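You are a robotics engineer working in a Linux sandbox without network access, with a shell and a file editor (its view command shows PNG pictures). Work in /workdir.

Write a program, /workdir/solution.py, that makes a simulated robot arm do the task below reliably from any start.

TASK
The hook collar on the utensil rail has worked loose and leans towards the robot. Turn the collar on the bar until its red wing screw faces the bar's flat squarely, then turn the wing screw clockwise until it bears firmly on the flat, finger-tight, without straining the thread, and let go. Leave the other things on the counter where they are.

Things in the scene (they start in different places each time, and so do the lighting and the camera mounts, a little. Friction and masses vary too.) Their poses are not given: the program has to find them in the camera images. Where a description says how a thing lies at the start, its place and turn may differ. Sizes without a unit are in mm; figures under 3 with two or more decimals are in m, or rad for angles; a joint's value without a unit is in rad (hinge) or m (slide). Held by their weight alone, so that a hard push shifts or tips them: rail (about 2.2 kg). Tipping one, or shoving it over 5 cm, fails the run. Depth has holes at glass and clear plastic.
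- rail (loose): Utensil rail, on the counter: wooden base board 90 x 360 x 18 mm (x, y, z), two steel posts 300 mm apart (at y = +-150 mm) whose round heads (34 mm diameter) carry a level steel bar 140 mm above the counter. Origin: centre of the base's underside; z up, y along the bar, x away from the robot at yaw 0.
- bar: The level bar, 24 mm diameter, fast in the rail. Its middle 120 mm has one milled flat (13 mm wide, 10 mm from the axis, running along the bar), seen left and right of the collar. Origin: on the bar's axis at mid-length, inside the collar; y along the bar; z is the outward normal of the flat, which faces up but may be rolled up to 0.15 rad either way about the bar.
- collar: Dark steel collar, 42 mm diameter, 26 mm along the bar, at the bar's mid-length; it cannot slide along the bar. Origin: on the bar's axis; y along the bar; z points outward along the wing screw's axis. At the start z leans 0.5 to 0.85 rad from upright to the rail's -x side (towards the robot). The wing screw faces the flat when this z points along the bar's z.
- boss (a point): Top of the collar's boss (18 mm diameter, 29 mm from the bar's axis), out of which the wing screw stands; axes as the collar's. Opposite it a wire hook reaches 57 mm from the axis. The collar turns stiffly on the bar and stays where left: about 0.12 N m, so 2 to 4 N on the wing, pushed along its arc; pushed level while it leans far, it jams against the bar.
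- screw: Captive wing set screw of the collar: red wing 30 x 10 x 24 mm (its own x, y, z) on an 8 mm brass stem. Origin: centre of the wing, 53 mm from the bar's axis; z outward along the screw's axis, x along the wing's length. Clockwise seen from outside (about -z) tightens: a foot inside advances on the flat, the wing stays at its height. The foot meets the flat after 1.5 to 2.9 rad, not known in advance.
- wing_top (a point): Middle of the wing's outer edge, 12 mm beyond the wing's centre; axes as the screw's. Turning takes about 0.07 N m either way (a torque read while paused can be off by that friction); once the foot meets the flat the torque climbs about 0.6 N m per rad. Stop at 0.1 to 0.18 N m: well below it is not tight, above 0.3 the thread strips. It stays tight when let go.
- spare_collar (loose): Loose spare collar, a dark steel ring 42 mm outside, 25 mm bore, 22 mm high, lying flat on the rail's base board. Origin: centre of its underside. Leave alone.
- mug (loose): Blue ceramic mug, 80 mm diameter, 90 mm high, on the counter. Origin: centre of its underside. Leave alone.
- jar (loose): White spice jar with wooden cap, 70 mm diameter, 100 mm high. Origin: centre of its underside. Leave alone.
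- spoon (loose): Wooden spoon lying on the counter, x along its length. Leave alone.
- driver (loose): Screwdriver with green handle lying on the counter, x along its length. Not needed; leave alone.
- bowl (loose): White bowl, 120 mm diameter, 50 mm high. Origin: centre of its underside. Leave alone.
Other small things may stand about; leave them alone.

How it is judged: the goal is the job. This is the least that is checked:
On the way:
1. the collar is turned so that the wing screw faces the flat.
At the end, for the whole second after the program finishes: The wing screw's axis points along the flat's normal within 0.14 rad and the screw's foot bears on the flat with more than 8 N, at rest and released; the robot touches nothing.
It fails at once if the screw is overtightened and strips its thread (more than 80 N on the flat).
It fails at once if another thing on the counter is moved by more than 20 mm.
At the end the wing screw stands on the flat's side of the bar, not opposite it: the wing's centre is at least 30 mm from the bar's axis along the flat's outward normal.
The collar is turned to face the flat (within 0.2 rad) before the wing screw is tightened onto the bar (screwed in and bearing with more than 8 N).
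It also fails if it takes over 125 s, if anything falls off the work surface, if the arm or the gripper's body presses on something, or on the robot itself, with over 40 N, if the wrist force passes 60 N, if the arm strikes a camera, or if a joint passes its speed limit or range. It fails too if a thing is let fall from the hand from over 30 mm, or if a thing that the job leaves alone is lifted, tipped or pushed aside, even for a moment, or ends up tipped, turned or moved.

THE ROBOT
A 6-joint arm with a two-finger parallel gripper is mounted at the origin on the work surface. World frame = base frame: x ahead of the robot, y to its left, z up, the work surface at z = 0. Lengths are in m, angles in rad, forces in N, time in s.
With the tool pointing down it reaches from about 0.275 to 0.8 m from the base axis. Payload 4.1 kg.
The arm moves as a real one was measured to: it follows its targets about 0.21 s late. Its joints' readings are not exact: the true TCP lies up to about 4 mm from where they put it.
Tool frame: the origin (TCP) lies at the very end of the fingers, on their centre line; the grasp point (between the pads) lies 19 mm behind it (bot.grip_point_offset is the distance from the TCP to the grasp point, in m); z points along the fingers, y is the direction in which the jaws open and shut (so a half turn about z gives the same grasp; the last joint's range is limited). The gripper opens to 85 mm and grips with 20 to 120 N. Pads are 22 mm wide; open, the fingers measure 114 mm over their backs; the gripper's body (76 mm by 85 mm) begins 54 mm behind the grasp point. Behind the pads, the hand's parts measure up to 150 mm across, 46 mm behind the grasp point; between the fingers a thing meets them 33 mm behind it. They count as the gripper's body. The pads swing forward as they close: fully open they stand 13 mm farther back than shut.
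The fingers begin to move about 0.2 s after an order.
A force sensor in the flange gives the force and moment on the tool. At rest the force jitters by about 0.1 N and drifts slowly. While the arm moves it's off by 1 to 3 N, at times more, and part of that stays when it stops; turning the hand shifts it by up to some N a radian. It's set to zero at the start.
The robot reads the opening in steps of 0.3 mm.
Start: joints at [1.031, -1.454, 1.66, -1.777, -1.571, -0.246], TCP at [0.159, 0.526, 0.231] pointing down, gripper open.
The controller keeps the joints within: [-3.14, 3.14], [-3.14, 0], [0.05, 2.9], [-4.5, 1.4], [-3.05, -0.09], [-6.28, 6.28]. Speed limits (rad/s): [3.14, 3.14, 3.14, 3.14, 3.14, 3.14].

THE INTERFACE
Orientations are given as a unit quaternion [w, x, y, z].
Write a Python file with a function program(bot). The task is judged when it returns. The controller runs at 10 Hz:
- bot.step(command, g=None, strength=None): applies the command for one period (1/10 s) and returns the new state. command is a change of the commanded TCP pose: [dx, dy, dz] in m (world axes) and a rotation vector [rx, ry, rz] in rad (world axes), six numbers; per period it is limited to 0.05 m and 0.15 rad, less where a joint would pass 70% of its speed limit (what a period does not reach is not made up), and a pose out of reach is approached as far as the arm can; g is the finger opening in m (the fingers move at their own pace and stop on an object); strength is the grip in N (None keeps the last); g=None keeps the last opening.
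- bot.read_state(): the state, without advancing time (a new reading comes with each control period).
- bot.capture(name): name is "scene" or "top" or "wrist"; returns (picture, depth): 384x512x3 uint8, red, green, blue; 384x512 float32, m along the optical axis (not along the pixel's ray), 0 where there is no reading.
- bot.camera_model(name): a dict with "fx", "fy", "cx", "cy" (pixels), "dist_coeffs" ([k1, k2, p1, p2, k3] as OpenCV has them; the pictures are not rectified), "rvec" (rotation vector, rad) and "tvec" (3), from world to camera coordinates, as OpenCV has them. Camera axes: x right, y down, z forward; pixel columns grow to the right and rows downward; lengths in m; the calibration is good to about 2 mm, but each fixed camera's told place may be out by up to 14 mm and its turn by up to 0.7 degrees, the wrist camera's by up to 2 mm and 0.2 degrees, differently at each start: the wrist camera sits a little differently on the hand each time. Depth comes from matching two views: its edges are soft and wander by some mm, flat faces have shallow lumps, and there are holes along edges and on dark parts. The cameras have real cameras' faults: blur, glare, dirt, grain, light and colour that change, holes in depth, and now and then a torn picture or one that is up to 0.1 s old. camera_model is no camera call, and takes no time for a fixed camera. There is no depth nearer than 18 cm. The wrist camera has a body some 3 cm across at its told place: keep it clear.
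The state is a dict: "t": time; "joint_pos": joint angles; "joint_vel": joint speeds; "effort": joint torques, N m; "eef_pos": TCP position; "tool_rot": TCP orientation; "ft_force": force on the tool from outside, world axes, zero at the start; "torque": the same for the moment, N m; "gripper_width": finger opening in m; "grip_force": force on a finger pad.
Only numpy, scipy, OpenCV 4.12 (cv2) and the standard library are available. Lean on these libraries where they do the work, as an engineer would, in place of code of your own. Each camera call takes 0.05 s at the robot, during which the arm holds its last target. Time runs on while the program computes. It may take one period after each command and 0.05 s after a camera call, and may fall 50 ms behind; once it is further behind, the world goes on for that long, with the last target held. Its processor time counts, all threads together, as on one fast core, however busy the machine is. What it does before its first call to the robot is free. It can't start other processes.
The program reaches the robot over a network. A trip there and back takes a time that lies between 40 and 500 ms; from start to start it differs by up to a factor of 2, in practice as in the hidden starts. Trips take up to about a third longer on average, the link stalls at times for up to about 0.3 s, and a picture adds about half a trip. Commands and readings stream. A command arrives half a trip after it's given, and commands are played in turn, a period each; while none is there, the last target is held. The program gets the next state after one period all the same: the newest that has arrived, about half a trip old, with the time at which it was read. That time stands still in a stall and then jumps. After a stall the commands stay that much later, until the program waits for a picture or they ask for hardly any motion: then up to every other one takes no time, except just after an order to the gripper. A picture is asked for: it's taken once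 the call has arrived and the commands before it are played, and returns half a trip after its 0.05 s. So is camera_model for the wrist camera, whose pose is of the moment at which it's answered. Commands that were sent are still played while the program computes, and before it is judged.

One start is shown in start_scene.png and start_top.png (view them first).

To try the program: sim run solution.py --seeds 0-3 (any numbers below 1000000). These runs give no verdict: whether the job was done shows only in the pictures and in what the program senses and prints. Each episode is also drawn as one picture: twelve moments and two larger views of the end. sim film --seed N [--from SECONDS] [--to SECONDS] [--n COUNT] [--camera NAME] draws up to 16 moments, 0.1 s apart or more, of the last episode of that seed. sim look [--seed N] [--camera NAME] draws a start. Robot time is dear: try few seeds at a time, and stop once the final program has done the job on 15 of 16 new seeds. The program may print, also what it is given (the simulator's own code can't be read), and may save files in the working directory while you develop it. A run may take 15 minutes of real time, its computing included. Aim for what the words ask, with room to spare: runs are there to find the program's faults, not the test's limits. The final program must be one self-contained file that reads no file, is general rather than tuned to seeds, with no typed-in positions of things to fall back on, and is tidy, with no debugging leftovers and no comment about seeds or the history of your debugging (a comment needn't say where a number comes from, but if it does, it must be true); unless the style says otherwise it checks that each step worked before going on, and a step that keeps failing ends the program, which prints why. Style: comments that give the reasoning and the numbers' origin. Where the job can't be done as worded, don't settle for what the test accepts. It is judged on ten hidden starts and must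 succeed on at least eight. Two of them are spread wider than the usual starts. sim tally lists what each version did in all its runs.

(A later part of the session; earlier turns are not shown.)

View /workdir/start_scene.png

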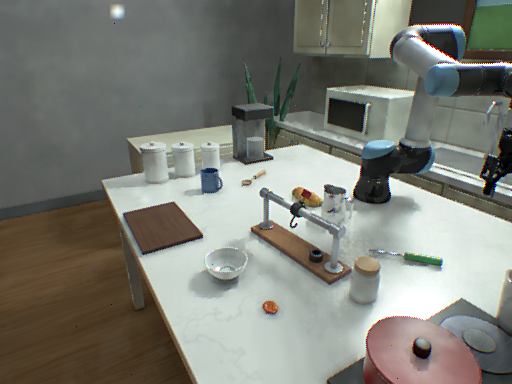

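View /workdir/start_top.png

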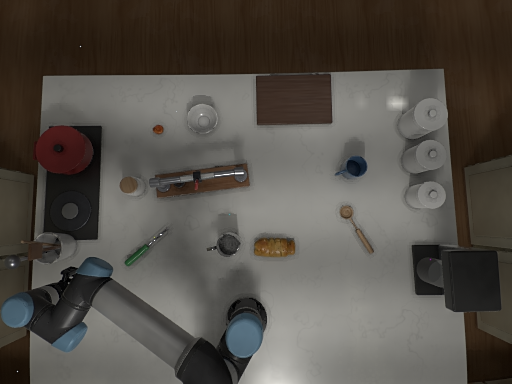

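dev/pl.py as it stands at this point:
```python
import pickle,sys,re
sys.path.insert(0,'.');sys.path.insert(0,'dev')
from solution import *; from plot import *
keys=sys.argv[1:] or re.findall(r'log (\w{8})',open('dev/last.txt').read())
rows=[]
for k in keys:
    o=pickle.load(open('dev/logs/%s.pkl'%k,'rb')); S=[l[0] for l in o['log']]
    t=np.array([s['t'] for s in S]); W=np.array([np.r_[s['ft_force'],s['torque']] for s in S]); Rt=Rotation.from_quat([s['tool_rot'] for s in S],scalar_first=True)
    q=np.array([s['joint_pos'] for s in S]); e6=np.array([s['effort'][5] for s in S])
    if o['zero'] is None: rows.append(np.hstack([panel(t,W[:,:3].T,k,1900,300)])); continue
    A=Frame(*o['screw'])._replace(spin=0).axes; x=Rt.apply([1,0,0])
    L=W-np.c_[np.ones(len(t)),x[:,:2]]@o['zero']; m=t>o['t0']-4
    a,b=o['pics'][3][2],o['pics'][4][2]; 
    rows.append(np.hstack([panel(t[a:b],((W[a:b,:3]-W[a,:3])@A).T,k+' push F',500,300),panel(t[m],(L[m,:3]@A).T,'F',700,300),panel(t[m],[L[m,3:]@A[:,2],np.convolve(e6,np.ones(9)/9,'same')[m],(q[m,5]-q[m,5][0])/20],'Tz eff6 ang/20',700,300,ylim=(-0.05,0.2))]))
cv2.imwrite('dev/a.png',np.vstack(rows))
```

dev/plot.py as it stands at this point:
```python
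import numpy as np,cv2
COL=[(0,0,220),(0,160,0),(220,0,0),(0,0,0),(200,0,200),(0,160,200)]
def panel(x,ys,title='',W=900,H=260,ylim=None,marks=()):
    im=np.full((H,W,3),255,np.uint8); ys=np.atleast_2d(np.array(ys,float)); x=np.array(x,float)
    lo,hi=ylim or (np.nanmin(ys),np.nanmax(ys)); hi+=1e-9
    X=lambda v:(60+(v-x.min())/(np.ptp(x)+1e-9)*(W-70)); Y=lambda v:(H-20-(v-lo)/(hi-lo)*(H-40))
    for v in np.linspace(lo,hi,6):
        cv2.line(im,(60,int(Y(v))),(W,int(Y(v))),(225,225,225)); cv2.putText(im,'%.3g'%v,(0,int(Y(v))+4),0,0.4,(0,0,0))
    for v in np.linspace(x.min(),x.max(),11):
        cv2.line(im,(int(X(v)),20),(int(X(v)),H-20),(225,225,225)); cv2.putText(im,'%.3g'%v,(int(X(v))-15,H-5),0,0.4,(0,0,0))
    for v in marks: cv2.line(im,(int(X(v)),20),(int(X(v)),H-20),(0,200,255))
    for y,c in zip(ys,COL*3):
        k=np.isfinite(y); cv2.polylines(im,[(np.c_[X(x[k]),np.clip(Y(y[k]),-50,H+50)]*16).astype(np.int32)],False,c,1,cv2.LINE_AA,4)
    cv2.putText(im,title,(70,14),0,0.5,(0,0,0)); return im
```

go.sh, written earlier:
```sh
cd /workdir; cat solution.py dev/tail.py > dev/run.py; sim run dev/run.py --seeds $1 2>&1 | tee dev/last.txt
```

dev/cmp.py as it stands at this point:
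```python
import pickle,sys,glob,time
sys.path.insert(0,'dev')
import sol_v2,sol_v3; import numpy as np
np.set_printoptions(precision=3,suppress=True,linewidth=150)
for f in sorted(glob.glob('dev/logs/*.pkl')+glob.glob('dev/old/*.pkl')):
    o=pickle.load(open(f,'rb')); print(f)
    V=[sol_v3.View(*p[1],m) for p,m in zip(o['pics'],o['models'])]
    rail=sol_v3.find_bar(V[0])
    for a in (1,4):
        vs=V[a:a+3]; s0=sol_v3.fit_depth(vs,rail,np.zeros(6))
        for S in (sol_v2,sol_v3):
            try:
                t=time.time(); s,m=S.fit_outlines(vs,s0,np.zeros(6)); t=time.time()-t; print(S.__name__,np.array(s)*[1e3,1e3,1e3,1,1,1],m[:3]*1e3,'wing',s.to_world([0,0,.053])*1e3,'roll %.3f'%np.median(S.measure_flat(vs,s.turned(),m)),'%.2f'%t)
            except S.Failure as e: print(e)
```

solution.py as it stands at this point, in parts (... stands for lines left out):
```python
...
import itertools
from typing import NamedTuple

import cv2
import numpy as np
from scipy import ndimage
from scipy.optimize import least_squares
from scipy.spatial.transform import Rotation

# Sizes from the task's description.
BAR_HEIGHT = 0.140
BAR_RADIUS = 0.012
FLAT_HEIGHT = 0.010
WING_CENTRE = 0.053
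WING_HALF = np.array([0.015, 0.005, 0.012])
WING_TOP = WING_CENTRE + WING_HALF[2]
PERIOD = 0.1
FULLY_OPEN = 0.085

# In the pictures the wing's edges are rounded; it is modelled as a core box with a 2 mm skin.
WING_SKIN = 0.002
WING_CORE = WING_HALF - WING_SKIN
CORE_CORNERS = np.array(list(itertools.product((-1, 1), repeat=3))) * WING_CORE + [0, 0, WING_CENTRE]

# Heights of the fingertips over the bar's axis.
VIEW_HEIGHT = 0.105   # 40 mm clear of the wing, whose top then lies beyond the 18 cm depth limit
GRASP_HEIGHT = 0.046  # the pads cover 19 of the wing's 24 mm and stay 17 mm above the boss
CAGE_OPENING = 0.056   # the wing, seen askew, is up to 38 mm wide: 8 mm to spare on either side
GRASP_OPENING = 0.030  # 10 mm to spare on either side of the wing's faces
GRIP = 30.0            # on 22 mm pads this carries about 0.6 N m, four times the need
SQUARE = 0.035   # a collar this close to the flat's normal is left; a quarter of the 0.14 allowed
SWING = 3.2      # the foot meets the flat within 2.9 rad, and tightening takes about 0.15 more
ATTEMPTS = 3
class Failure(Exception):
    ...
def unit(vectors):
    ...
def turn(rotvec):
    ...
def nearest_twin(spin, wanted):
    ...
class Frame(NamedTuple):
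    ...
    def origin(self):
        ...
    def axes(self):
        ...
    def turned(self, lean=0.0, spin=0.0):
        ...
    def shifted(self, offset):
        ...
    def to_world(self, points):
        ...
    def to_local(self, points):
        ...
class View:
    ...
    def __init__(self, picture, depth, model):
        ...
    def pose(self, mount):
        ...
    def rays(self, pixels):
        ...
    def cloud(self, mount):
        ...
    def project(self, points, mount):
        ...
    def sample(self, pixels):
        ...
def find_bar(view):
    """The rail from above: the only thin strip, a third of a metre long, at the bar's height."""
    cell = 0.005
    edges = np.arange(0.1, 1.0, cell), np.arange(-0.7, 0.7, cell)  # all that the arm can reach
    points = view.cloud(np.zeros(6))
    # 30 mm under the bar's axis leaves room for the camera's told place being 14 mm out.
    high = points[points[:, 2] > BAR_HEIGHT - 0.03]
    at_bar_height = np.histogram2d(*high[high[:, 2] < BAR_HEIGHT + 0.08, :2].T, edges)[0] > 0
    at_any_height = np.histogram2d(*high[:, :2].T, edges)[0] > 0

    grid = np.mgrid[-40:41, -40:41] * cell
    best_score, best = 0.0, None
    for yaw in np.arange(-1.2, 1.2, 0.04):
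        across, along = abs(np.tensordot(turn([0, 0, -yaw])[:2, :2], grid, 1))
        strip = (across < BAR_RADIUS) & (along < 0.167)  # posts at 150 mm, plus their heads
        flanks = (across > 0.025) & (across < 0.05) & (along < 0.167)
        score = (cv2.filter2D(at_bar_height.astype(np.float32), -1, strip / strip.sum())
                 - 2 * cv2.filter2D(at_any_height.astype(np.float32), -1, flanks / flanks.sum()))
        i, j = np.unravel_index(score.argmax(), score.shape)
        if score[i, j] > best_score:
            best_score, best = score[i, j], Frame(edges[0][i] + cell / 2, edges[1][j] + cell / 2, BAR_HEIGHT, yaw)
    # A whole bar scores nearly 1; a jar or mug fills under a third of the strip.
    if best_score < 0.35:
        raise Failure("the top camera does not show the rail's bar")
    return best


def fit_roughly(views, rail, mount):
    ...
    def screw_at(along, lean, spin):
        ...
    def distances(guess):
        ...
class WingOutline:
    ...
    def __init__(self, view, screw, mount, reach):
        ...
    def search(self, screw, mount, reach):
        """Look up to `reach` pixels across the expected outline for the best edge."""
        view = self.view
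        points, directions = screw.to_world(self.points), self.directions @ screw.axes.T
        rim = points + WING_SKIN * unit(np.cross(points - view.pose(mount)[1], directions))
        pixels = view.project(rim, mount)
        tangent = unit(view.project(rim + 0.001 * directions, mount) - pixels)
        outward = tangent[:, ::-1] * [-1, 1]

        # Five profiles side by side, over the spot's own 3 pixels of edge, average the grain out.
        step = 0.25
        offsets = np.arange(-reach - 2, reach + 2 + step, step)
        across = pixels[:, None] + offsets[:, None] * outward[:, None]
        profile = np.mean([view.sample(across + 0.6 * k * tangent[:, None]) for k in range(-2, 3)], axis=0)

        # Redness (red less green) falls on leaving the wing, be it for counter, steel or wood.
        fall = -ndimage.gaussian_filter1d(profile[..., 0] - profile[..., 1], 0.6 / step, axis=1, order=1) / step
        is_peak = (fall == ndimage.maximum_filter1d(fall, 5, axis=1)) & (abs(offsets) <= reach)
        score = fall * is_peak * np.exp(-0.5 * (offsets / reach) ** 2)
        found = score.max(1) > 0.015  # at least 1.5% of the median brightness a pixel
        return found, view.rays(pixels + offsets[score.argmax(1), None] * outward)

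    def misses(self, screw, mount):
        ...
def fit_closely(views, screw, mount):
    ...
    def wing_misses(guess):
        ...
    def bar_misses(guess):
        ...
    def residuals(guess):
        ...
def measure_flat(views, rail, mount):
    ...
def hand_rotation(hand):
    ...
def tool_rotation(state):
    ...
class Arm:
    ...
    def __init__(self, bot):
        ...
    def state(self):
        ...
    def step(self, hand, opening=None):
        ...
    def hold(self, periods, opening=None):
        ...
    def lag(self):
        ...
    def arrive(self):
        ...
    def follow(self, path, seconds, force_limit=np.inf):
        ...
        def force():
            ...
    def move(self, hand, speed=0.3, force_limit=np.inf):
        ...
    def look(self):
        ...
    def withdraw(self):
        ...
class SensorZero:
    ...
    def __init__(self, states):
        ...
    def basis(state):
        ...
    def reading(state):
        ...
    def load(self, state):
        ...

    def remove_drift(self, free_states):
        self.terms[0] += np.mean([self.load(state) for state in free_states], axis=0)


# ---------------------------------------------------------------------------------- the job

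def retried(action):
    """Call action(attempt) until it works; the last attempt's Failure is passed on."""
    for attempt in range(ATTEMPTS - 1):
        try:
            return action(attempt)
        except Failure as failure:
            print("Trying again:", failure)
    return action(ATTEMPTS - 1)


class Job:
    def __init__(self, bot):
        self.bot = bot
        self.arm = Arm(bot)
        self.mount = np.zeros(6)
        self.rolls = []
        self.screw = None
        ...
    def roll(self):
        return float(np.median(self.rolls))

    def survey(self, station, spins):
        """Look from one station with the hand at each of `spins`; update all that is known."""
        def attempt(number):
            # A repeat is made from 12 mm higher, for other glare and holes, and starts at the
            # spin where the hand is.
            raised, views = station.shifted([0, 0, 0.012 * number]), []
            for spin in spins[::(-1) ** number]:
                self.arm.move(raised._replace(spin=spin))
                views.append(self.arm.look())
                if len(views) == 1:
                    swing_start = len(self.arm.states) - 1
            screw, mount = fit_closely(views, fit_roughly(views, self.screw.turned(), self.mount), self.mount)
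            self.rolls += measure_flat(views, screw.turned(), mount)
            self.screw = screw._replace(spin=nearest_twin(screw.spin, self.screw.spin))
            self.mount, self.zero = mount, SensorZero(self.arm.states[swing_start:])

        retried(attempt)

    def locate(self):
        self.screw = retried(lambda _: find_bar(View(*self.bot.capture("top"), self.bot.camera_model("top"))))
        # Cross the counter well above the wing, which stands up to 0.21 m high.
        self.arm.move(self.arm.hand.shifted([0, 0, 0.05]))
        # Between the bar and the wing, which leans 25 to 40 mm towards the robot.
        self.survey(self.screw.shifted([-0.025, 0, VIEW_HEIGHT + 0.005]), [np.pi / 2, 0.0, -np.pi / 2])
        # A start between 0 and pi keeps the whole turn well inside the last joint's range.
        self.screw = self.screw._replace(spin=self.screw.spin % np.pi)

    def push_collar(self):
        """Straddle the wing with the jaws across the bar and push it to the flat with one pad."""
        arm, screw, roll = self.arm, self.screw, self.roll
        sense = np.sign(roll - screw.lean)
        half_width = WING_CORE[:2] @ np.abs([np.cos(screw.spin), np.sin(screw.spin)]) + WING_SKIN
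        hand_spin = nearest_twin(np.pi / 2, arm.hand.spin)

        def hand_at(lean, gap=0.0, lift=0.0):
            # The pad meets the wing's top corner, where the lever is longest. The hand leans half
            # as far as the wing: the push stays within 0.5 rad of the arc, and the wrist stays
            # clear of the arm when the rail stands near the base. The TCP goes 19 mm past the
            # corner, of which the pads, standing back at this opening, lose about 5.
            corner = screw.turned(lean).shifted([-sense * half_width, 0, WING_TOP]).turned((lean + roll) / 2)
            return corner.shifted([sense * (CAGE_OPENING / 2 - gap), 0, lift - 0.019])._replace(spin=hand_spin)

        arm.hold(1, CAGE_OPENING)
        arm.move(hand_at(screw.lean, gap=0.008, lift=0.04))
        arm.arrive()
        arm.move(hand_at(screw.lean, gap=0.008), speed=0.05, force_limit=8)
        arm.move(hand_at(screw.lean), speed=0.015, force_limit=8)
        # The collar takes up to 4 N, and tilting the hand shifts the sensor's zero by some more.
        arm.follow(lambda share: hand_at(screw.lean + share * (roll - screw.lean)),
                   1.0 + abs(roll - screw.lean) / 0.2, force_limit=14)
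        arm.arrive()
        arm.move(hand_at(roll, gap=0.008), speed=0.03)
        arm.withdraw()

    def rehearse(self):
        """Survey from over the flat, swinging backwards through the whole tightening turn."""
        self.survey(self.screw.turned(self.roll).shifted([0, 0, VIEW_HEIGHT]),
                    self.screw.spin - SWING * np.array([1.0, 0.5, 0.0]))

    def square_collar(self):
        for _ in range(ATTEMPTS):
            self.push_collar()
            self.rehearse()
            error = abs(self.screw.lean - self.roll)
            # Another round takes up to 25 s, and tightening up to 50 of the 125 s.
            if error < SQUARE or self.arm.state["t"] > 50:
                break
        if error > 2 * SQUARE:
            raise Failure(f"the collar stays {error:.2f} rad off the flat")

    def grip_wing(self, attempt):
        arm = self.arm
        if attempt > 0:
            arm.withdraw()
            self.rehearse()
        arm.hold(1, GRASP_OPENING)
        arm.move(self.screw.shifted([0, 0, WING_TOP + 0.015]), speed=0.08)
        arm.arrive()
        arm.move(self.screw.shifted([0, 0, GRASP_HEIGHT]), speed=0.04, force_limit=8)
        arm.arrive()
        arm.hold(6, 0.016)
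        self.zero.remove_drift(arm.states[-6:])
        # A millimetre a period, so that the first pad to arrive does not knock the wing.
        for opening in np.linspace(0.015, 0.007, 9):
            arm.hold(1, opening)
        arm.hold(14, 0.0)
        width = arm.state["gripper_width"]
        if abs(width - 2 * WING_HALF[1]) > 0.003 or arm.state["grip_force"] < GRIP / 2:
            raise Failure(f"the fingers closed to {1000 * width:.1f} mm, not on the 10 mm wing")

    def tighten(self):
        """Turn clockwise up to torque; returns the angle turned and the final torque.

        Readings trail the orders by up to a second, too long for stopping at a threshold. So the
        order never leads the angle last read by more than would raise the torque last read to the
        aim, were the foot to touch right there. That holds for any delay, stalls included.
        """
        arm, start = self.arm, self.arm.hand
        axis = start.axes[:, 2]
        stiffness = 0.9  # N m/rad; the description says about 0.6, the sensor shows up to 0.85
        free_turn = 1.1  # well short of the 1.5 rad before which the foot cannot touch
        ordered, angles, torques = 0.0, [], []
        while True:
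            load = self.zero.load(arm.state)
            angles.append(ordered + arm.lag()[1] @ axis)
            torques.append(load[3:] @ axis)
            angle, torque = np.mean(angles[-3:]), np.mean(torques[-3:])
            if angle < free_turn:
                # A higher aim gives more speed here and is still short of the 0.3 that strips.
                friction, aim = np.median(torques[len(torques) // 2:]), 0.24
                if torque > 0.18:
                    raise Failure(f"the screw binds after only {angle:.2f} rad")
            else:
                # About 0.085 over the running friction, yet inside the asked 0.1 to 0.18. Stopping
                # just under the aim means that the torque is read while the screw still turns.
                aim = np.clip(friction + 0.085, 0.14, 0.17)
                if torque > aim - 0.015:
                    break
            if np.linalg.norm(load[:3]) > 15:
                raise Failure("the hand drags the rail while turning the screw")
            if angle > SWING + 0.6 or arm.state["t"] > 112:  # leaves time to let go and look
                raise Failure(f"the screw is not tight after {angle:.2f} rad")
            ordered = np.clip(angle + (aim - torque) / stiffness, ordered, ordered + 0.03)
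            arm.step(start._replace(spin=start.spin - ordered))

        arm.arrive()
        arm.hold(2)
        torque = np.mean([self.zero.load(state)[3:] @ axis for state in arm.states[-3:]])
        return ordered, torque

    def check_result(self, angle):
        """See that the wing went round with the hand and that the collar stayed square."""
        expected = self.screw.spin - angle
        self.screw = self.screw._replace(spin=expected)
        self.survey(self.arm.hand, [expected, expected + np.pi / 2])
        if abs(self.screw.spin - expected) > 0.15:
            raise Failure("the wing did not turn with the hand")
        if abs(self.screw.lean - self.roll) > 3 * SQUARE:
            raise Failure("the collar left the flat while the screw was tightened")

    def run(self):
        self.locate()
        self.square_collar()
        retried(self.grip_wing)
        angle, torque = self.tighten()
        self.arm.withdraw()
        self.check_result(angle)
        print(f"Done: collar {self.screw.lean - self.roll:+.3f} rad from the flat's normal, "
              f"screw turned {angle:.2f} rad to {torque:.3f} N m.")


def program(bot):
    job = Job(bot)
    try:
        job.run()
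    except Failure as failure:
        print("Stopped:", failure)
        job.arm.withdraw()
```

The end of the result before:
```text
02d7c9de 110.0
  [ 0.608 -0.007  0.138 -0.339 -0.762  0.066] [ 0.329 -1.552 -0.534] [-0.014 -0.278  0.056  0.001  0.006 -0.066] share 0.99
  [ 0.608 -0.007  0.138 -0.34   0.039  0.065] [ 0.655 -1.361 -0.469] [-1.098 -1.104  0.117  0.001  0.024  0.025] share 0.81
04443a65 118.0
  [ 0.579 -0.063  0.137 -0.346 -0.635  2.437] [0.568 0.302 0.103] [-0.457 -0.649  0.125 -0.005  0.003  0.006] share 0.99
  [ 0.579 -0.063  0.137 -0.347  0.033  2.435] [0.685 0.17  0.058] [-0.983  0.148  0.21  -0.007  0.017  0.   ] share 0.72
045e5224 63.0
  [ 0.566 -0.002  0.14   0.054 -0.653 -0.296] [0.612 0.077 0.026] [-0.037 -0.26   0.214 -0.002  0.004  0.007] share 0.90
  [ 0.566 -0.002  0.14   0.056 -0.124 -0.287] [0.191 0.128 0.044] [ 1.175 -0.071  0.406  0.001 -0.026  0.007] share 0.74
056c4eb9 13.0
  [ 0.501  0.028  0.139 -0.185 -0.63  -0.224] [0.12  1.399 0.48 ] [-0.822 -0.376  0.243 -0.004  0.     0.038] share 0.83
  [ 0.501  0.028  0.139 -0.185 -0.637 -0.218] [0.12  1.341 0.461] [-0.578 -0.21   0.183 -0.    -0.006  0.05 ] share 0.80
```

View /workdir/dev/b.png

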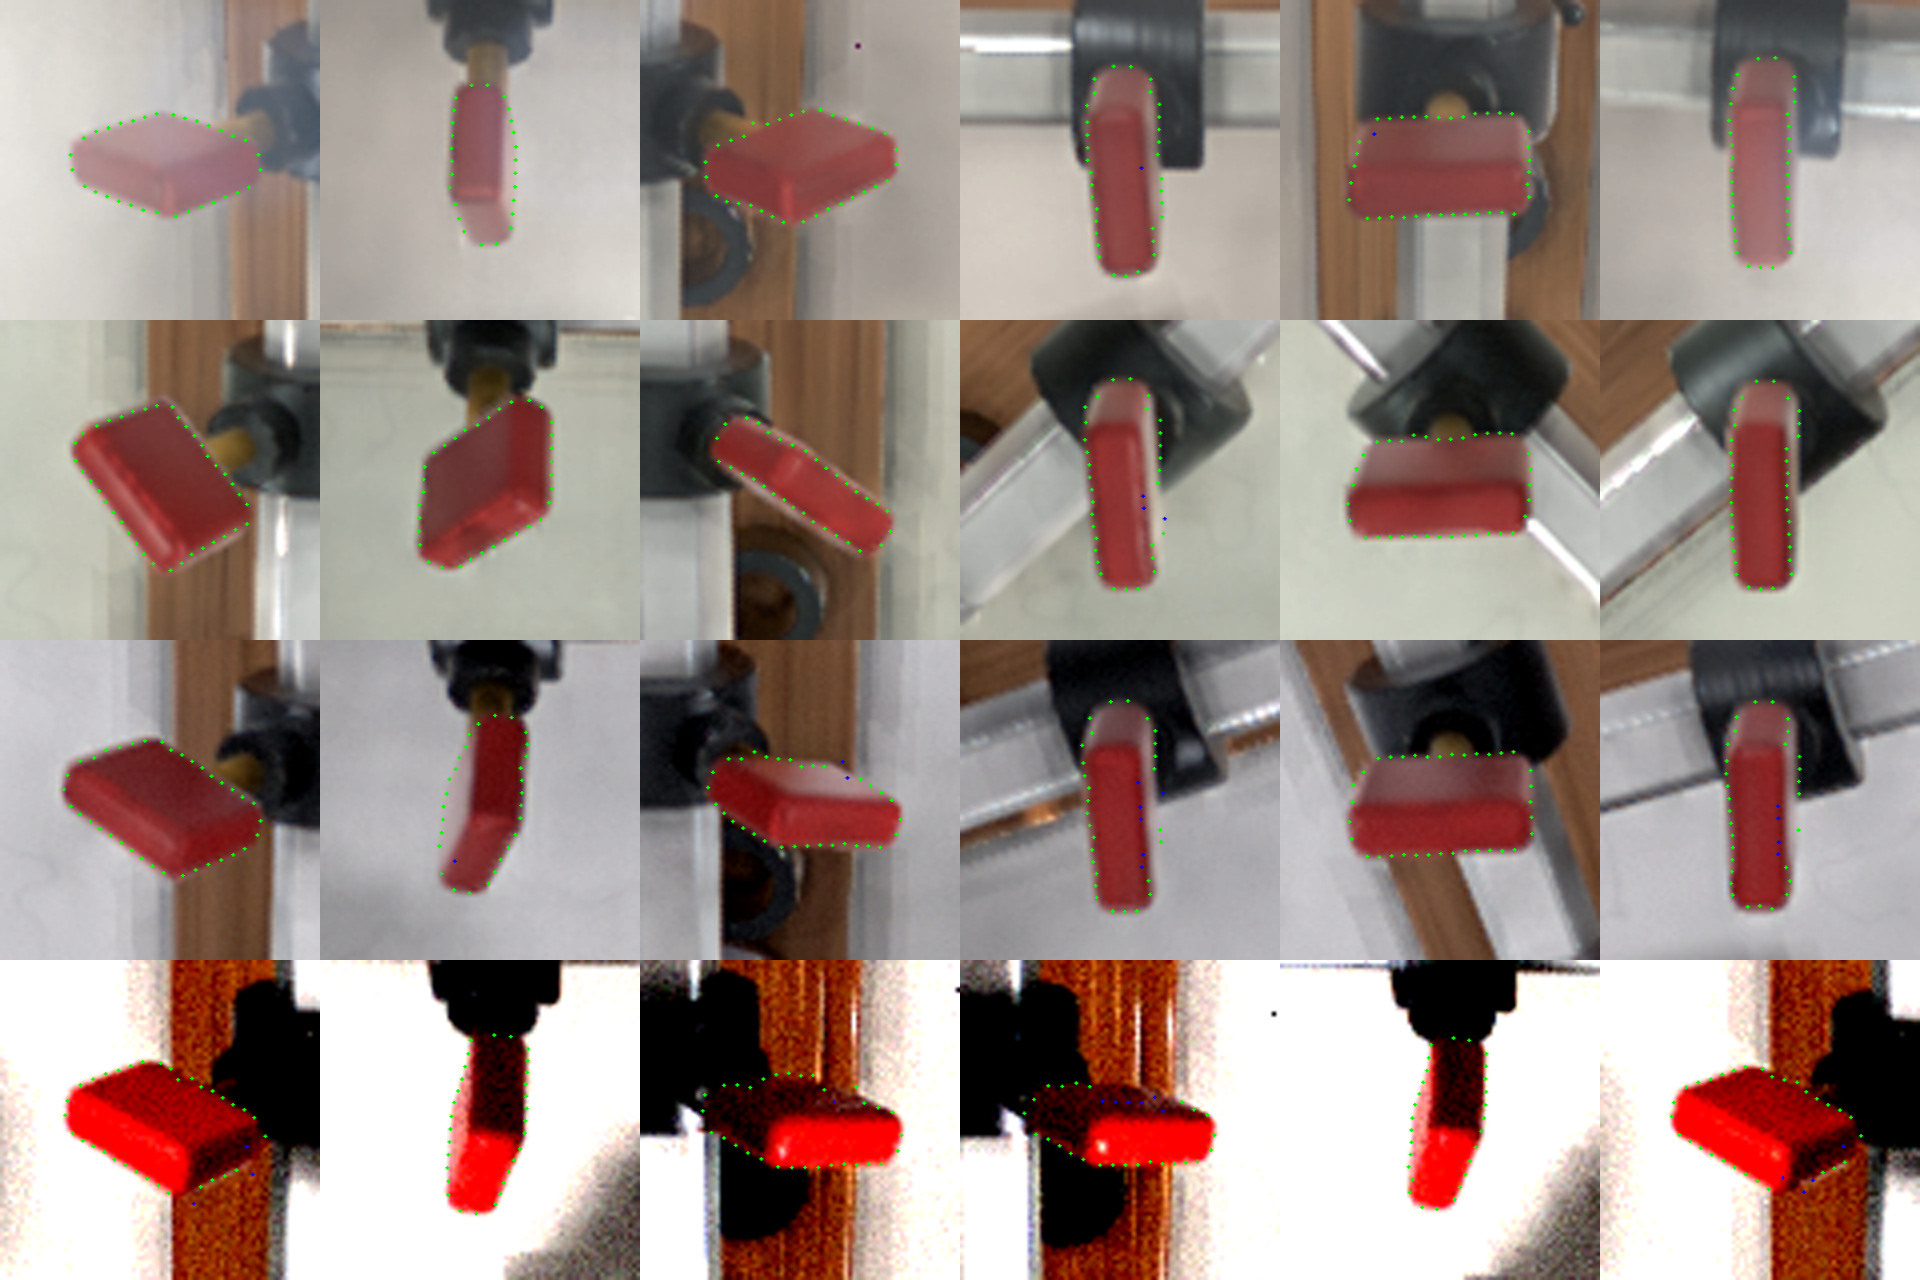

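```bash
cd /workdir; sed -i 's/# Redness (red less green) falls on leaving the wing, be it for counter, steel or wood./# Redness (red less green) falls on leaving the wing, except where a face is shaded or glossy./' solution.py; bash dev/go.sh 5-9; python3 dev/pl.py
```

View /workdir/dev/a.png

```text
seed 5: ran (65.4 s, 0.61 s of it while the program computed)
  peaks (forces smoothed over 0.04 s; joint_speed as a share of its limit): {'wrist_N': 3.85, 'joint_speed': 0.46}
  printed:
    t 13 [0.5013, 0.0279, 0.1386, -0.186, -0.6316, -0.2284] mount [0.1 1.4 0.5] roll -0.125 [-0.06 -0.13 -0.1  -0.12 -0.14 -0.16]
    t 34 [0.5014, 0.0281, 0.1388, -0.1826, -0.127, 2.9187] mount [0.1 1.  0.3] roll -0.136 [-0.17 -0.14 -0.15 -0.12 -0.15 -0.13]
    t 64 [0.5013, 0.0285, 0.1388, -0.1848, -0.129, 0.5618] mount [-0.   0.4  0.1] roll -0.141 [-0.17 -0.1  -0.16 -0.16]
    Done: collar +0.012 rad from the flat's normal, screw turned 2.38 rad to 0.169 N m.
    log 056c4eb9
seed 6: ran (58.84 s, 0.51 s of it while the program computed)
  peaks (forces smoothed over 0.04 s; joint_speed as a share of its limit): {'wrist_N': 2.6, 'joint_speed': 0.42}
  printed:
    t 12 [0.5379, -0.0231, 0.1406, -0.1128, -0.7248, -0.5303] mount [ 0.  -0.1 -0. ] roll 0.161 [0.21 0.14 0.17 0.15 0.13 0.18]
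    t 34 [0.5379, -0.0226, 0.1406, -0.1118, 0.1641, 2.5876] mount [0.1 0.3 0.1] roll 0.150 [0.1  0.16 0.16 0.15 0.15 0.13]
    t 57 [0.5378, -0.0226, 0.1406, -0.1122, 0.1667, 0.5256] mount [0.3 0.4 0.1] roll 0.150 [0.18 0.15 0.09 0.19]
    Done: collar +0.017 rad from the flat's normal, screw turned 2.07 rad to 0.154 N m.
    log 03d3b62e
seed 7: ran (64.5 s, 0.4 s of it while the program computed)
  peaks (forces smoothed over 0.04 s; joint_speed as a share of its limit): {'wrist_N': 2.79, 'joint_speed': 0.51}
  printed:
    t 12 [0.6027, 0.0179, 0.139, -0.23, -0.8097, 0.2972] mount [ 1.1 -0.4 -0.1] roll -0.053 [-0.09 -0.04 -0.05 -0.06 -0.05 -0.07]
    t 33 [0.6025, 0.0182, 0.1388, -0.2289, -0.0483, 0.2868] mount [1.  0.1 0. ] roll -0.054 [-0.07 -0.05 -0.05 -0.07 -0.09 -0.04]
    t 63 [0.6026, 0.0182, 0.1389, -0.2293, -0.053, -2.6227] mount [1.3 0.4 0.1] roll -0.057 [-0.04 -0.08 -0.06 -0.07]
    Done: collar +0.004 rad from the flat's normal, screw turned 2.90 rad to 0.145 N m.
    log 045d9159
seed 8: ran (62.49 s, 0.74 s of it while the program computed)
  peaks (forces smoothed over 0.04 s; joint_speed as a share of its limit): {'wrist_N': 2.85, 'joint_speed': 0.41}
  printed:
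    t 12 [0.5198, 0.1619, 0.1387, 0.2171, -0.6441, -0.245] mount [ 1.3 -0.6 -0.2] roll 0.102 [0.1  0.08 0.11 0.11 0.14 0.09]
    t 33 [0.5193, 0.1622, 0.1387, 0.2185, 0.1058, 2.8941] mount [ 1.5 -0.4 -0.1] roll 0.102 [0.12 0.09 0.14 0.1  0.09 0.14]
    t 61 [0.519, 0.1623, 0.1388, 0.2177, 0.1053, 0.5193] mount [ 1.4 -0.5 -0.2] roll 0.102 [ 0.12  0.12 -0.02  0.08]
    Done: collar +0.003 rad from the flat's normal, screw turned 2.37 rad to 0.157 N m.
    log 03442556
seed 9: ran (62.27 s, 0.83 s of it while the program computed)
  peaks (forces smoothed over 0.04 s; joint_speed as a share of its limit): {'wrist_N': 2.68, 'joint_speed': 0.4}
  printed:
    t 13 [0.4884, 0.0665, 0.1402, 0.2107, -0.82, -0.778] mount [-0.3  0.1  0. ] roll 0.074 [0.07 0.08 0.08 0.08 0.05 0.07]
    t 35 [0.4886, 0.0665, 0.1402, 0.2101, 0.073, 2.3671] mount [-0.   0.3  0.1] roll 0.070 [0.07 0.03 0.06 0.03 0.11 0.06]
    t 61 [0.4885, 0.0669, 0.1402, 0.2095, 0.0726, 0.5371] mount [0.  0.1 0. ] roll 0.071 [0.1  0.06 0.09 0.09]
    Done: collar +0.001 rad from the flat's normal, screw turned 1.83 rad to 0.158 N m.
    log 069b5266
seed 5 drawn, picture: /workdir/pics/film_19_5.png
seed 6 drawn, picture: /workdir/pics/film_19_6.png
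seed 7 drawn, picture: /workdir/pics/film_19_7.png
seed 8 drawn, picture: /workdir/pics/film_19_8.png
seed 9 drawn, picture: /workdir/pics/film_19_9.png
5 run
```

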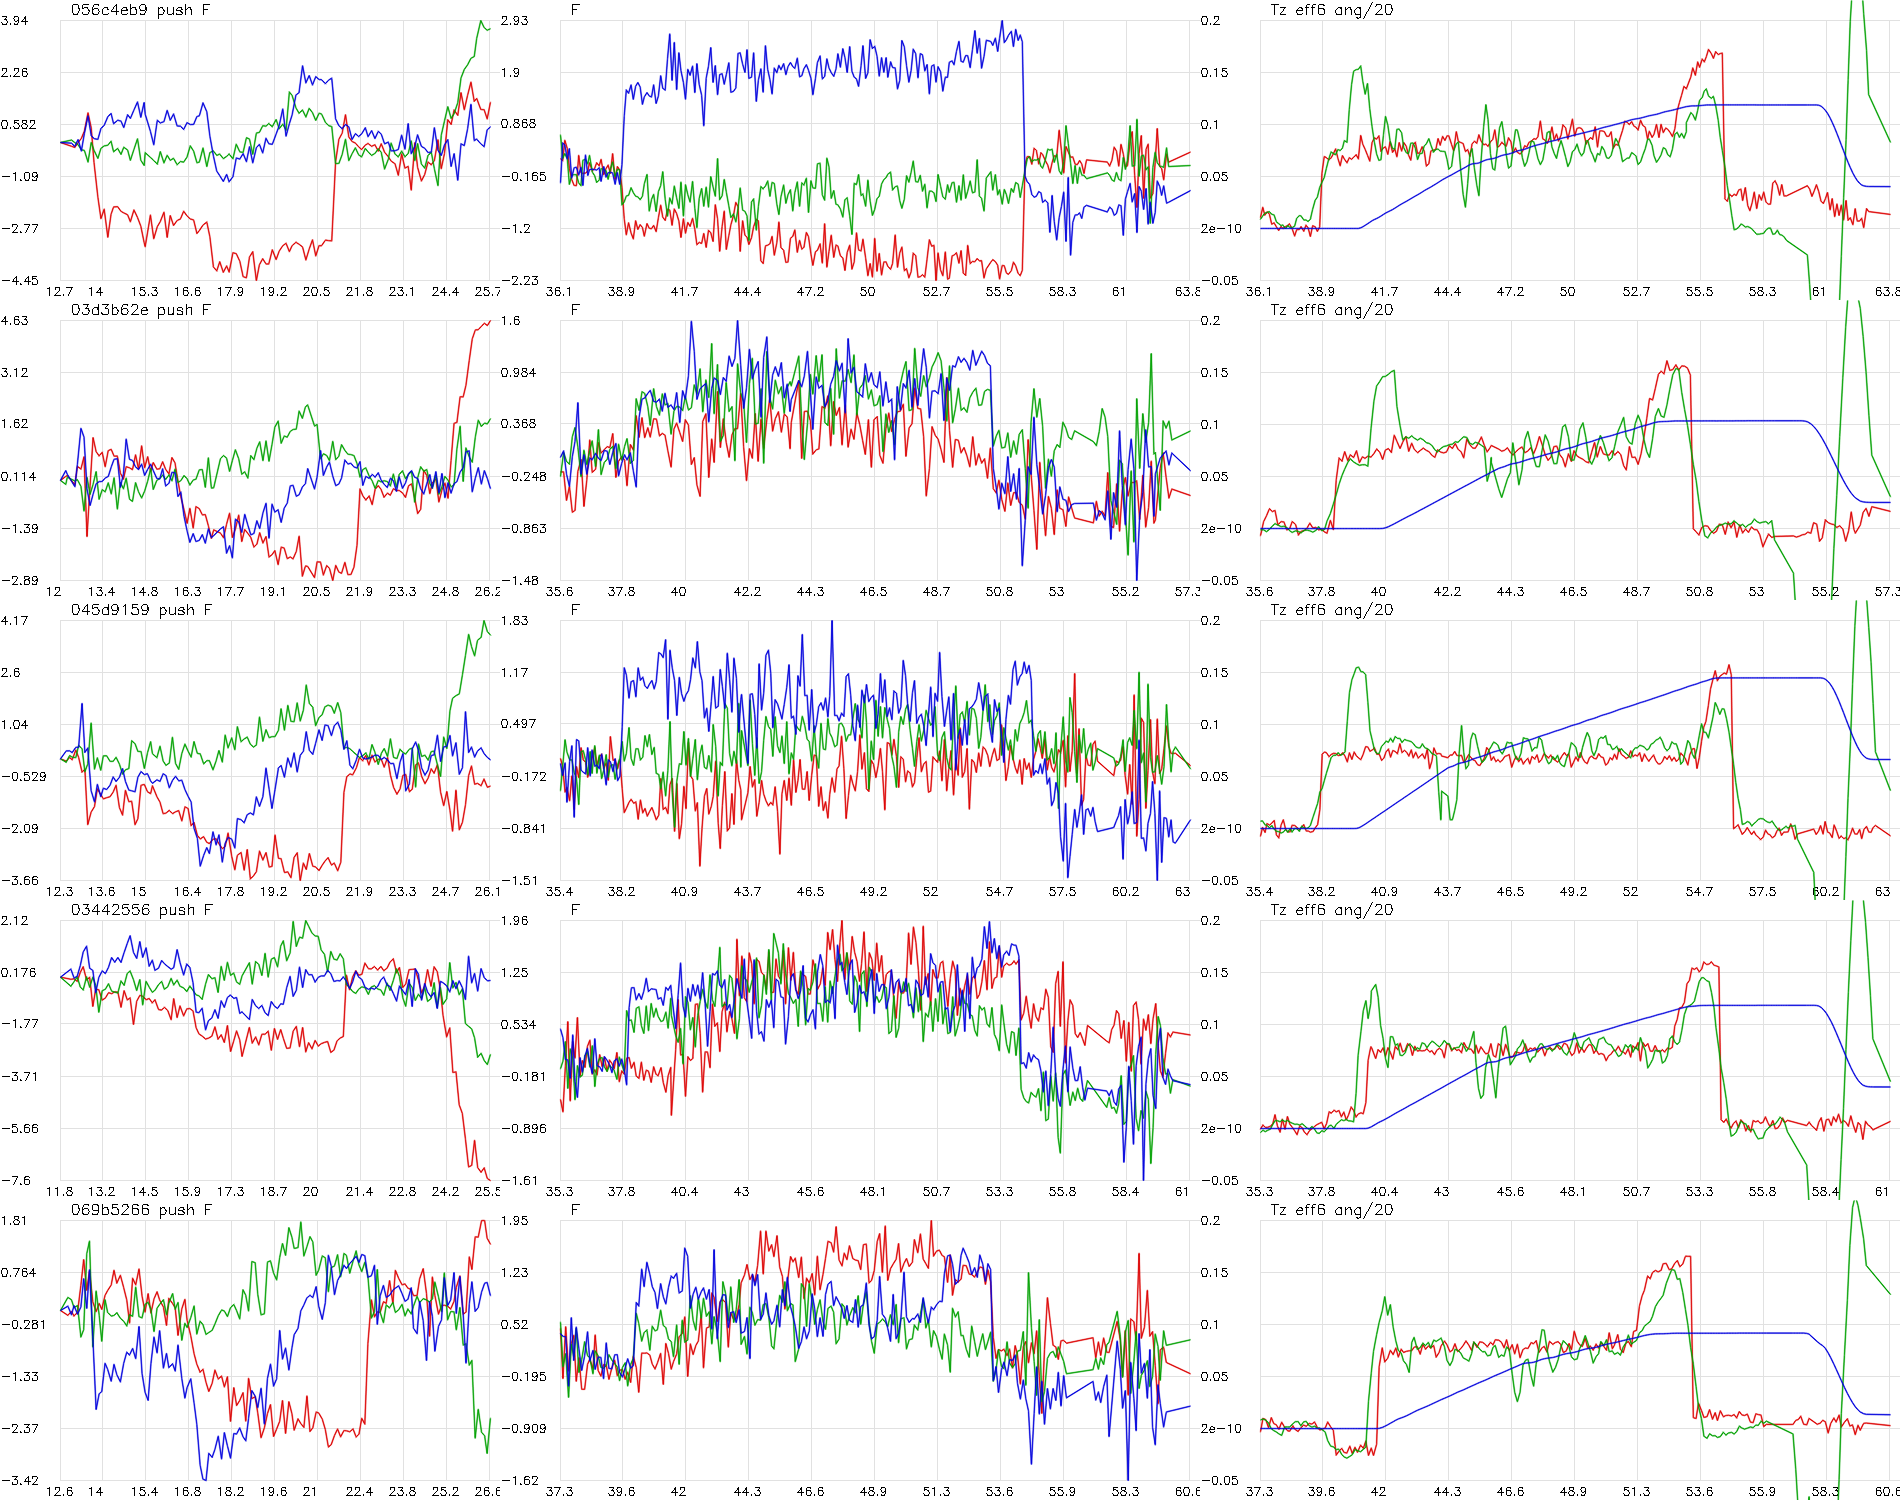

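```bash
cd /workdir; python3 - <<'E'
s=open('solution.py').read()
def rep(a,b):
    global s
    assert s.count(a)==1,a
    s=s.replace(a,b)
rep('''PERIOD = 0.1
FULLY_OPEN''','''PERIOD = 0.1
TIME_LIMIT = 125.0
FULLY_OPEN''')
rep("# Sizes from the task's description.","# From the task's description.")
a=s.index('def retried(action)'); b=s.index('class Job:')
s=s[:a]+s[b:]
rep('''        return float(np.median(self.rolls))
''','''        return float(np.median(self.rolls))

    @property
    def time_left(self):
        return TIME_LIMIT - self.arm.state["t"]

    def retried(self, action):
        """Call action(attempt) until it works, or attempts or time (some 15 s each) run out."""
        for attempt in itertools.count():
            try:
                return action(attempt)
            except Failure as failure:
                if attempt + 1 == ATTEMPTS or self.time_left < 20:
                    raise
                print("Trying again:", failure)
''')
rep("        retried(attempt)","        self.retried(attempt)")
rep('''self.screw = retried(lambda _: find_bar(View(*self.bot.capture("top"), self.bot.camera_model("top"))))''',
    '''self.screw = self.retried(lambda _: find_bar(View(*self.bot.capture("top"), self.bot.camera_model("top"))))''')
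rep('''        arm.move(hand_at(roll, gap=0.008), speed=0.03)
        arm.withdraw()
''','''        arm.move(hand_at(roll, gap=0.008), speed=0.03)
''')
a=s.index('    def square_collar'); b=s.index('    def grip_wing')
s=s[:a]+'''    def square_collar(self, attempt):
        try:
            self.push_collar()
        except Failure as failure:
            print("Push broken off:", failure)  # the look below tells how far it got
        self.arm.withdraw()
        self.rehearse()
        # Another round takes up to 25 s and the rest of the job up to 50. When there is no room
        # for one, half of the 0.14 rad allowed has to do.
        last_chance = attempt + 1 == ATTEMPTS or self.time_left < 75
        error = abs(self.screw.lean - self.roll)
        if error > (2 * SQUARE if last_chance else SQUARE):
            raise Failure(f"the collar is {error:.2f} rad off the flat")

'''+s[b:]
a=s.index('    def tighten'); b=s.index('def program')
s=s[:a]+'''    def tighten(self):
        """Turn clockwise up to torque and let go; returns the angle turned and the final torque.

        Readings trail the orders by up to a second, too long for stopping at a threshold. So the
        order never leads the angle last read by more than would raise the torque last read to the
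        aim, were the foot to touch right there. That holds for any delay, stalls included.
        """
        arm, start = self.arm, self.arm.hand
        axis = start.axes[:, 2]

        def torque_now(periods):
            return np.mean([self.zero.load(state)[3:] @ axis for state in arm.states[-periods:]])

        stiffness = 0.9  # N m/rad; the description says about 0.6, the sensor shows up to 0.85
        free_turn = 1.1  # well short of the 1.5 rad before which the foot cannot touch
        ordered, angles, torques = 0.0, [], []
        while True:
            angles.append(ordered + arm.lag()[1] @ axis)
            torques.append(torque_now(3))
            angle, torque = np.mean(angles[-3:]), torques[-1]
            if angle < free_turn:
                aim = 0.24  # gives more speed here, and is still short of the 0.3 that strips
                if torque > 0.18:
                    raise Failure(f"the screw binds after only {angle:.2f} rad")
            else:
                # The zero drifts by up to 0.03 during the turn, so the aim is set from the running
                # friction just before: its 0.07 plus 0.08 lies well inside the asked 0.1 to 0.18.
                # That climb takes about 0.13 rad, so the last 0.2 rad are left out of the friction.
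                behind = angle - np.array(angles)
                aim = np.median(np.array(torques)[(behind > 0.2) & (behind < 0.7)]) + 0.08
                if torque > aim - 0.015:  # just under the aim, while the screw still turns
                    break
            if np.linalg.norm(self.zero.load(arm.state)[:3]) > 15:  # a centred grip feels about 3 N
                raise Failure("the hand drags the rail while turning the screw")
            if angle > SWING + 0.6 or torque > 0.25 or self.time_left < 8:
                raise Failure(f"no firm seat found: {torque:.2f} N m after {angle:.2f} rad")
            ordered = np.clip(angle + (aim - torque) / stiffness, ordered, ordered + 0.03)
            arm.step(start._replace(spin=start.spin - ordered))

        # The fall of the reading on letting go is the final torque, free of the zero's drift.
        arm.arrive()
        arm.hold(3)
        held = torque_now(4)
        arm.hold(15, GRASP_OPENING)
        if arm.state["gripper_width"] < GRASP_OPENING - 0.005:
            raise Failure("the fingers did not let go of the wing")
        return ordered, held - torque_now(4)

    def check_result(self, angle):
        """See that the wing went round with the hand and that the collar stayed square."""
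        if self.time_left < 12:
            raise Failure("the screw was tightened, but no time is left to look at the result")
        expected = self.screw.spin - angle
        self.screw = self.screw._replace(spin=expected)
        self.survey(self.arm.hand, [expected, expected + np.pi / 2])
        if abs(self.screw.spin - expected) > 0.15:  # as much as the whole climb of the torque
            raise Failure("the wing did not turn with the hand")
        if abs(self.screw.lean - self.roll) > 3 * SQUARE:
            raise Failure("the collar left the flat while the screw was tightened")

    def run(self):
        self.locate()
        rail_at_start = self.screw.origin
        self.retried(self.square_collar)
        self.retried(self.grip_wing)
        angle, torque = self.tighten()
        self.arm.withdraw()
        if not 0.1 <= torque <= 0.18:
            raise Failure(f"the screw ended at {torque:.3f} N m, outside 0.1 to 0.18")
        self.check_result(angle)
        print(f"Done: collar {self.screw.lean - self.roll:+.3f} rad from the flat's normal, "
              f"screw turned {angle:.2f} rad to {torque:.3f} N m, "
              f"rail within {1000 * np.linalg.norm(self.screw.origin - rail_at_start):.1f} mm of where it was.")


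'''+s[b:]
open('solution.py','w').write(s)
E
cat > dev/chk.py <<'E'
import pickle,sys,glob
sys.path.insert(0,'.');sys.path.insert(0,'dev')
import solution; from solution import *; from plot import *
src=open('solution.py').read().replace("    return best\n","    print('score %.2f'%best_score,end=' '); return best\n"); ns={}; exec(src,ns)
ang=np.linspace(-1.1,1.1,221); tiles=[]
for f in sorted(glob.glob('dev/logs/*.pkl')):
    o=pickle.load(open(f,'rb')); V=[View(*p[1],m) for p,m in zip(o['pics'],o['models'])]
    r=ns['find_bar'](V[0]); G=[]; a=1
    for s,m,n,_ in o['fits']:
        rail=Frame(*s).turned()
        for v in V[a:n]:
            for sd in (-1,1):
                y=sd*np.r_[0.024:0.054:0.0007]
                p=np.stack(np.broadcast_arrays(0.012*np.sin(ang)[:,None],y[None],0.012*np.cos(ang)[:,None]),-1)
                I=np.median(v.sample(v.project(rail.to_world(p.reshape(-1,3)),m).reshape(len(ang),-1,2)).mean(2),1)
                I=I/np.median(I[90:130]); G.append(I)
        a=n
    G=np.array(G); dev=np.mean(np.minimum(abs(G-1),0.08),0)
    lo=ang[:110][dev[:110]>0.035].max(); hi=ang[110:][dev[110:]>0.035].min()
    roll=np.median(np.concatenate([x[3] for x in o['fits']]))
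    print(f[-12:],'top err',np.round((r.origin-rail.origin)[:2]*1e3),'band %.2f..%.2f centre %.3f depth roll %.3f final lean %.3f'%(lo,hi,(lo+hi)/2,roll,s[4]))
E
python3 dev/chk.py; sed -n '/^class Job/,$p' solution.py | head -60
```

```text
score 0.77 02d7c9de.pkl top err [15. -1.] band -0.44..0.51 centre 0.035 depth roll 0.039 final lean 0.035
score 0.81 03442556.pkl top err [  4. -10.] band -0.34..0.57 centre 0.115 depth roll 0.102 final lean 0.105
score 0.77 03d3b62e.pkl top err [-0. -5.] band -0.32..0.61 centre 0.145 depth roll 0.150 final lean 0.167
score 0.70 04443a65.pkl top err [-7.  5.] band -0.48..0.51 centre 0.015 depth roll 0.030 final lean 0.031
score 0.71 045d9159.pkl top err [ -0. -16.] band -0.55..0.41 centre -0.070 depth roll -0.057 final lean -0.053
score 0.75 045e5224.pkl top err [  2. -11.] band -0.58..0.37 centre -0.105 depth roll -0.116 final lean -0.117
score 0.77 056c4eb9.pkl top err [ 1. -1.] band -0.54..0.32 centre -0.110 depth roll -0.141 final lean -0.129
score 0.72 069b5266.pkl top err [14. 11.] band -0.41..0.53 centre 0.060 depth roll 0.071 final lean 0.073
class Job:
    def __init__(self, bot):
        self.bot = bot
        self.arm = Arm(bot)
        self.mount = np.zeros(6)
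        self.rolls = []
        self.screw = None
        self.zero = None

    @property
    def roll(self):
        return float(np.median(self.rolls))

    @property
    def time_left(self):
        return TIME_LIMIT - self.arm.state["t"]

    def retried(self, action):
        """Call action(attempt) until it works, or attempts or time (some 15 s each) run out."""
        for attempt in itertools.count():
            try:
                return action(attempt)
            except Failure as failure:
                if attempt + 1 == ATTEMPTS or self.time_left < 20:
                    raise
                print("Trying again:", failure)

    def survey(self, station, spins):
        """Look from one station with the hand at each of `spins`; update all that is known."""
        def attempt(number):
            # A repeat is made from 12 mm higher, for other glare and holes, and starts at the
            # spin where the hand is.
            raised, views = station.shifted([0, 0, 0.012 * number]), []
            for spin in spins[::(-1) ** number]:
                self.arm.move(raised._replace(spin=spin))
                views.append(self.arm.look())
                if len(views) == 1:
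                    swing_start = len(self.arm.states) - 1
            screw, mount = fit_closely(views, fit_roughly(views, self.screw.turned(), self.mount), self.mount)
            self.rolls += measure_flat(views, screw.turned(), mount)
            self.screw = screw._replace(spin=nearest_twin(screw.spin, self.screw.spin))
            self.mount, self.zero = mount, SensorZero(self.arm.states[swing_start:])

        self.retried(attempt)

    def locate(self):
        self.screw = self.retried(lambda _: find_bar(View(*self.bot.capture("top"), self.bot.camera_model("top"))))
        # Cross the counter well above the wing, which stands up to 0.21 m high.
        self.arm.move(self.arm.hand.shifted([0, 0, 0.05]))
        # Between the bar and the wing, which leans 25 to 40 mm towards the robot.
        self.survey(self.screw.shifted([-0.025, 0, VIEW_HEIGHT + 0.005]), [np.pi / 2, 0.0, -np.pi / 2])
        # A start between 0 and pi keeps the whole turn well inside the last joint's range.
        self.screw = self.screw._replace(spin=self.screw.spin % np.pi)

    def push_collar(self):
        """Straddle the wing with the jaws across the bar and push it to the flat with one pad."""
        arm, screw, roll = self.arm, self.screw, self.roll
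        sense = np.sign(roll - screw.lean)
        half_width = WING_CORE[:2] @ np.abs([np.cos(screw.spin), np.sin(screw.spin)]) + WING_SKIN
        hand_spin = nearest_twin(np.pi / 2, arm.hand.spin)
```

```bash
cd /workdir; python3 - <<'E'
s=open('solution.py').read()
def rep(a,b):
    global s
    assert s.count(a)==1,a
    s=s.replace(a,b)
a=s.index('    def square_collar'); b=s.index('    def grip_wing')
s=s[:a]+'''    def square_collar(self):
        for _ in range(ATTEMPTS):
            try:
                self.push_collar()
            except Failure as failure:
                print("Push broken off:", failure)  # the look below tells how far it got
            self.arm.withdraw()
            self.rehearse()
            error = abs(self.screw.lean - self.roll)
            # Another round takes up to 25 s and the rest of the job up to 45.
            if error < SQUARE or self.time_left < 70:
                break
        if error > 2 * SQUARE:  # with no round left, half of the 0.14 rad allowed has to do
            raise Failure(f"the collar stays {error:.2f} rad off the flat")

'''+s[b:]
rep("self.retried(self.square_collar)","self.square_collar()")
rep("# A whole bar scores nearly 1; a jar","# The bar scores about 0.75; a jar")
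open('solution.py','w').write(s)
E
cat solution.py dev/tail.py > dev/inj.py; cat >> dev/inj.py <<'E'
_pc=Job.push_collar; _n=[0]
def _push(s):
    keep=s.rolls
    if _n[0]==0: s.rolls=[s.roll+0.15]
    _n[0]+=1; _pc(s); s.rolls=keep
Job.push_collar=_push
_gw=Job.grip_wing
def _grip(s,a):
    _gw(s,a)
    if a==0: raise Failure('injected grip failure')
Job.grip_wing=_grip
E
sim run dev/inj.py --seeds 10 | tee dev/last.txt
cat > dev/top2.py <<'E'
import pickle,sys,glob
sys.path.insert(0,'.'); import numpy as np, cv2
src=open('solution.py').read().replace("    if best_score < 0.35","    print('%.2f'%best_score,np.round(best[:4],2) if best else '',end=' | '); return best\n    if best_score < 0.35"); ns={}; exec(src,ns)
rng=np.random.default_rng(0)
for f in sorted(glob.glob('dev/logs/*.pkl')):
    o=pickle.load(open(f,'rb')); im,d=o['pics'][0][1]; m=o['models'][0]
    v=ns['View'](im,d,m); r=ns['find_bar'](v)
    h=cv2.GaussianBlur(rng.normal(size=d.shape),(0,0),1.5); ns['find_bar'](ns['View'](im,d*(h>np.percentile(h,35)),m))
    q=r.to_local(v.cloud(np.zeros(6))); v.points=v.points[(abs(q[:,0])>0.07)|(abs(q[:,1])>0.2)]; ns['find_bar'](v); print()
E
python3 dev/top2.py
```

```text
seed 10: ran (102.16 s, 0.94 s of it while the program computed)
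  peaks (forces smoothed over 0.04 s; joint_speed as a share of its limit): {'wrist_N': 2.97, 'joint_speed': 0.37}
  printed:
    t 13 [0.5027, -0.1498, 0.1375, -0.2923, -0.5491, -0.562] mount [ 2.  -1.2 -0.4] roll 0.006 [ 0.   -0.03  0.01  0.06 -0.    0.01]
    t 34 [0.5028, -0.1492, 0.1375, -0.2906, 0.1632, 2.5928] mount [ 1.6 -1.1 -0.4] roll 0.000 [ 0.01 -0.02 -0.04 -0.    0.04 -0.02]
    t 54 [0.5027, -0.1493, 0.1375, -0.2913, -0.0062, 2.5745] mount [ 1.6 -1.1 -0.4] roll -0.002 [ 0.01 -0.03  0.01 -0.   -0.04 -0.01]
    Trying again: injected grip failure
    t 74 [0.5027, -0.1493, 0.1375, -0.2901, -0.0058, 2.5797] mount [ 1.6 -1.1 -0.4] roll -0.003 [-0.02 -0.03 -0.03  0.02  0.03 -0.03]
    t 101 [0.5025, -0.1491, 0.1376, -0.2925, -0.0037, 0.5316] mount [ 1.5 -1.3 -0.5] roll -0.003 [ 0.01  0.   -0.03 -0.05]
    Done: collar -0.000 rad from the flat's normal, screw turned 2.05 rad to 0.153 N m, rail within 0.8 mm of where it was.
    log 063c4e01
seed 10 drawn, picture: /workdir/pics/film_20_10.png
1 run
0.77 [ 0.62 -0.01  0.14 -0.32] | 0.53 [ 0.62 -0.    0.14 -0.32] | 0.08 [0.53 0.52 0.14 0.36] | 
0.81 [0.52 0.15 0.14 0.2 ] | 0.51 [0.52 0.17 0.14 0.2 ] | 0.08 [0.29 0.66 0.14 0.  ] | 
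0.77 [ 0.54 -0.03  0.14 -0.08] | 0.59 [ 0.54 -0.03  0.14 -0.08] | 0.17 [ 0.53  0.56  0.14 -0.76] | 
0.70 [ 0.57 -0.06  0.14 -0.32] | 0.48 [ 0.57 -0.07  0.14 -0.32] | 0.15 [ 0.62  0.69  0.14 -0.04] | 
0.71 [ 0.6   0.    0.14 -0.2 ] | 0.56 [ 0.6   0.    0.14 -0.2 ] | 0.09 [0.28 0.64 0.14 0.04] | 
0.75 [ 0.57 -0.01  0.14  0.08] | 0.55 [ 0.57 -0.02  0.14  0.08] | 0.08 [ 0.67  0.63  0.14 -0.04] | 
0.77 [ 0.5   0.03  0.14 -0.16] | 0.52 [ 0.5   0.03  0.14 -0.16] | 0.11 [0.29 0.58 0.14 0.04] | 
0.84 [ 0.5  -0.15  0.14 -0.28] | 0.47 [ 0.5  -0.15  0.14 -0.28] | 0.12 [0.28 0.64 0.14 0.  ] | 
0.72 [0.5  0.08 0.14 0.2 ] | 0.43 [0.5  0.08 0.14 0.2 ] | 0.13 [ 0.54  0.56  0.14 -0.84] |
```

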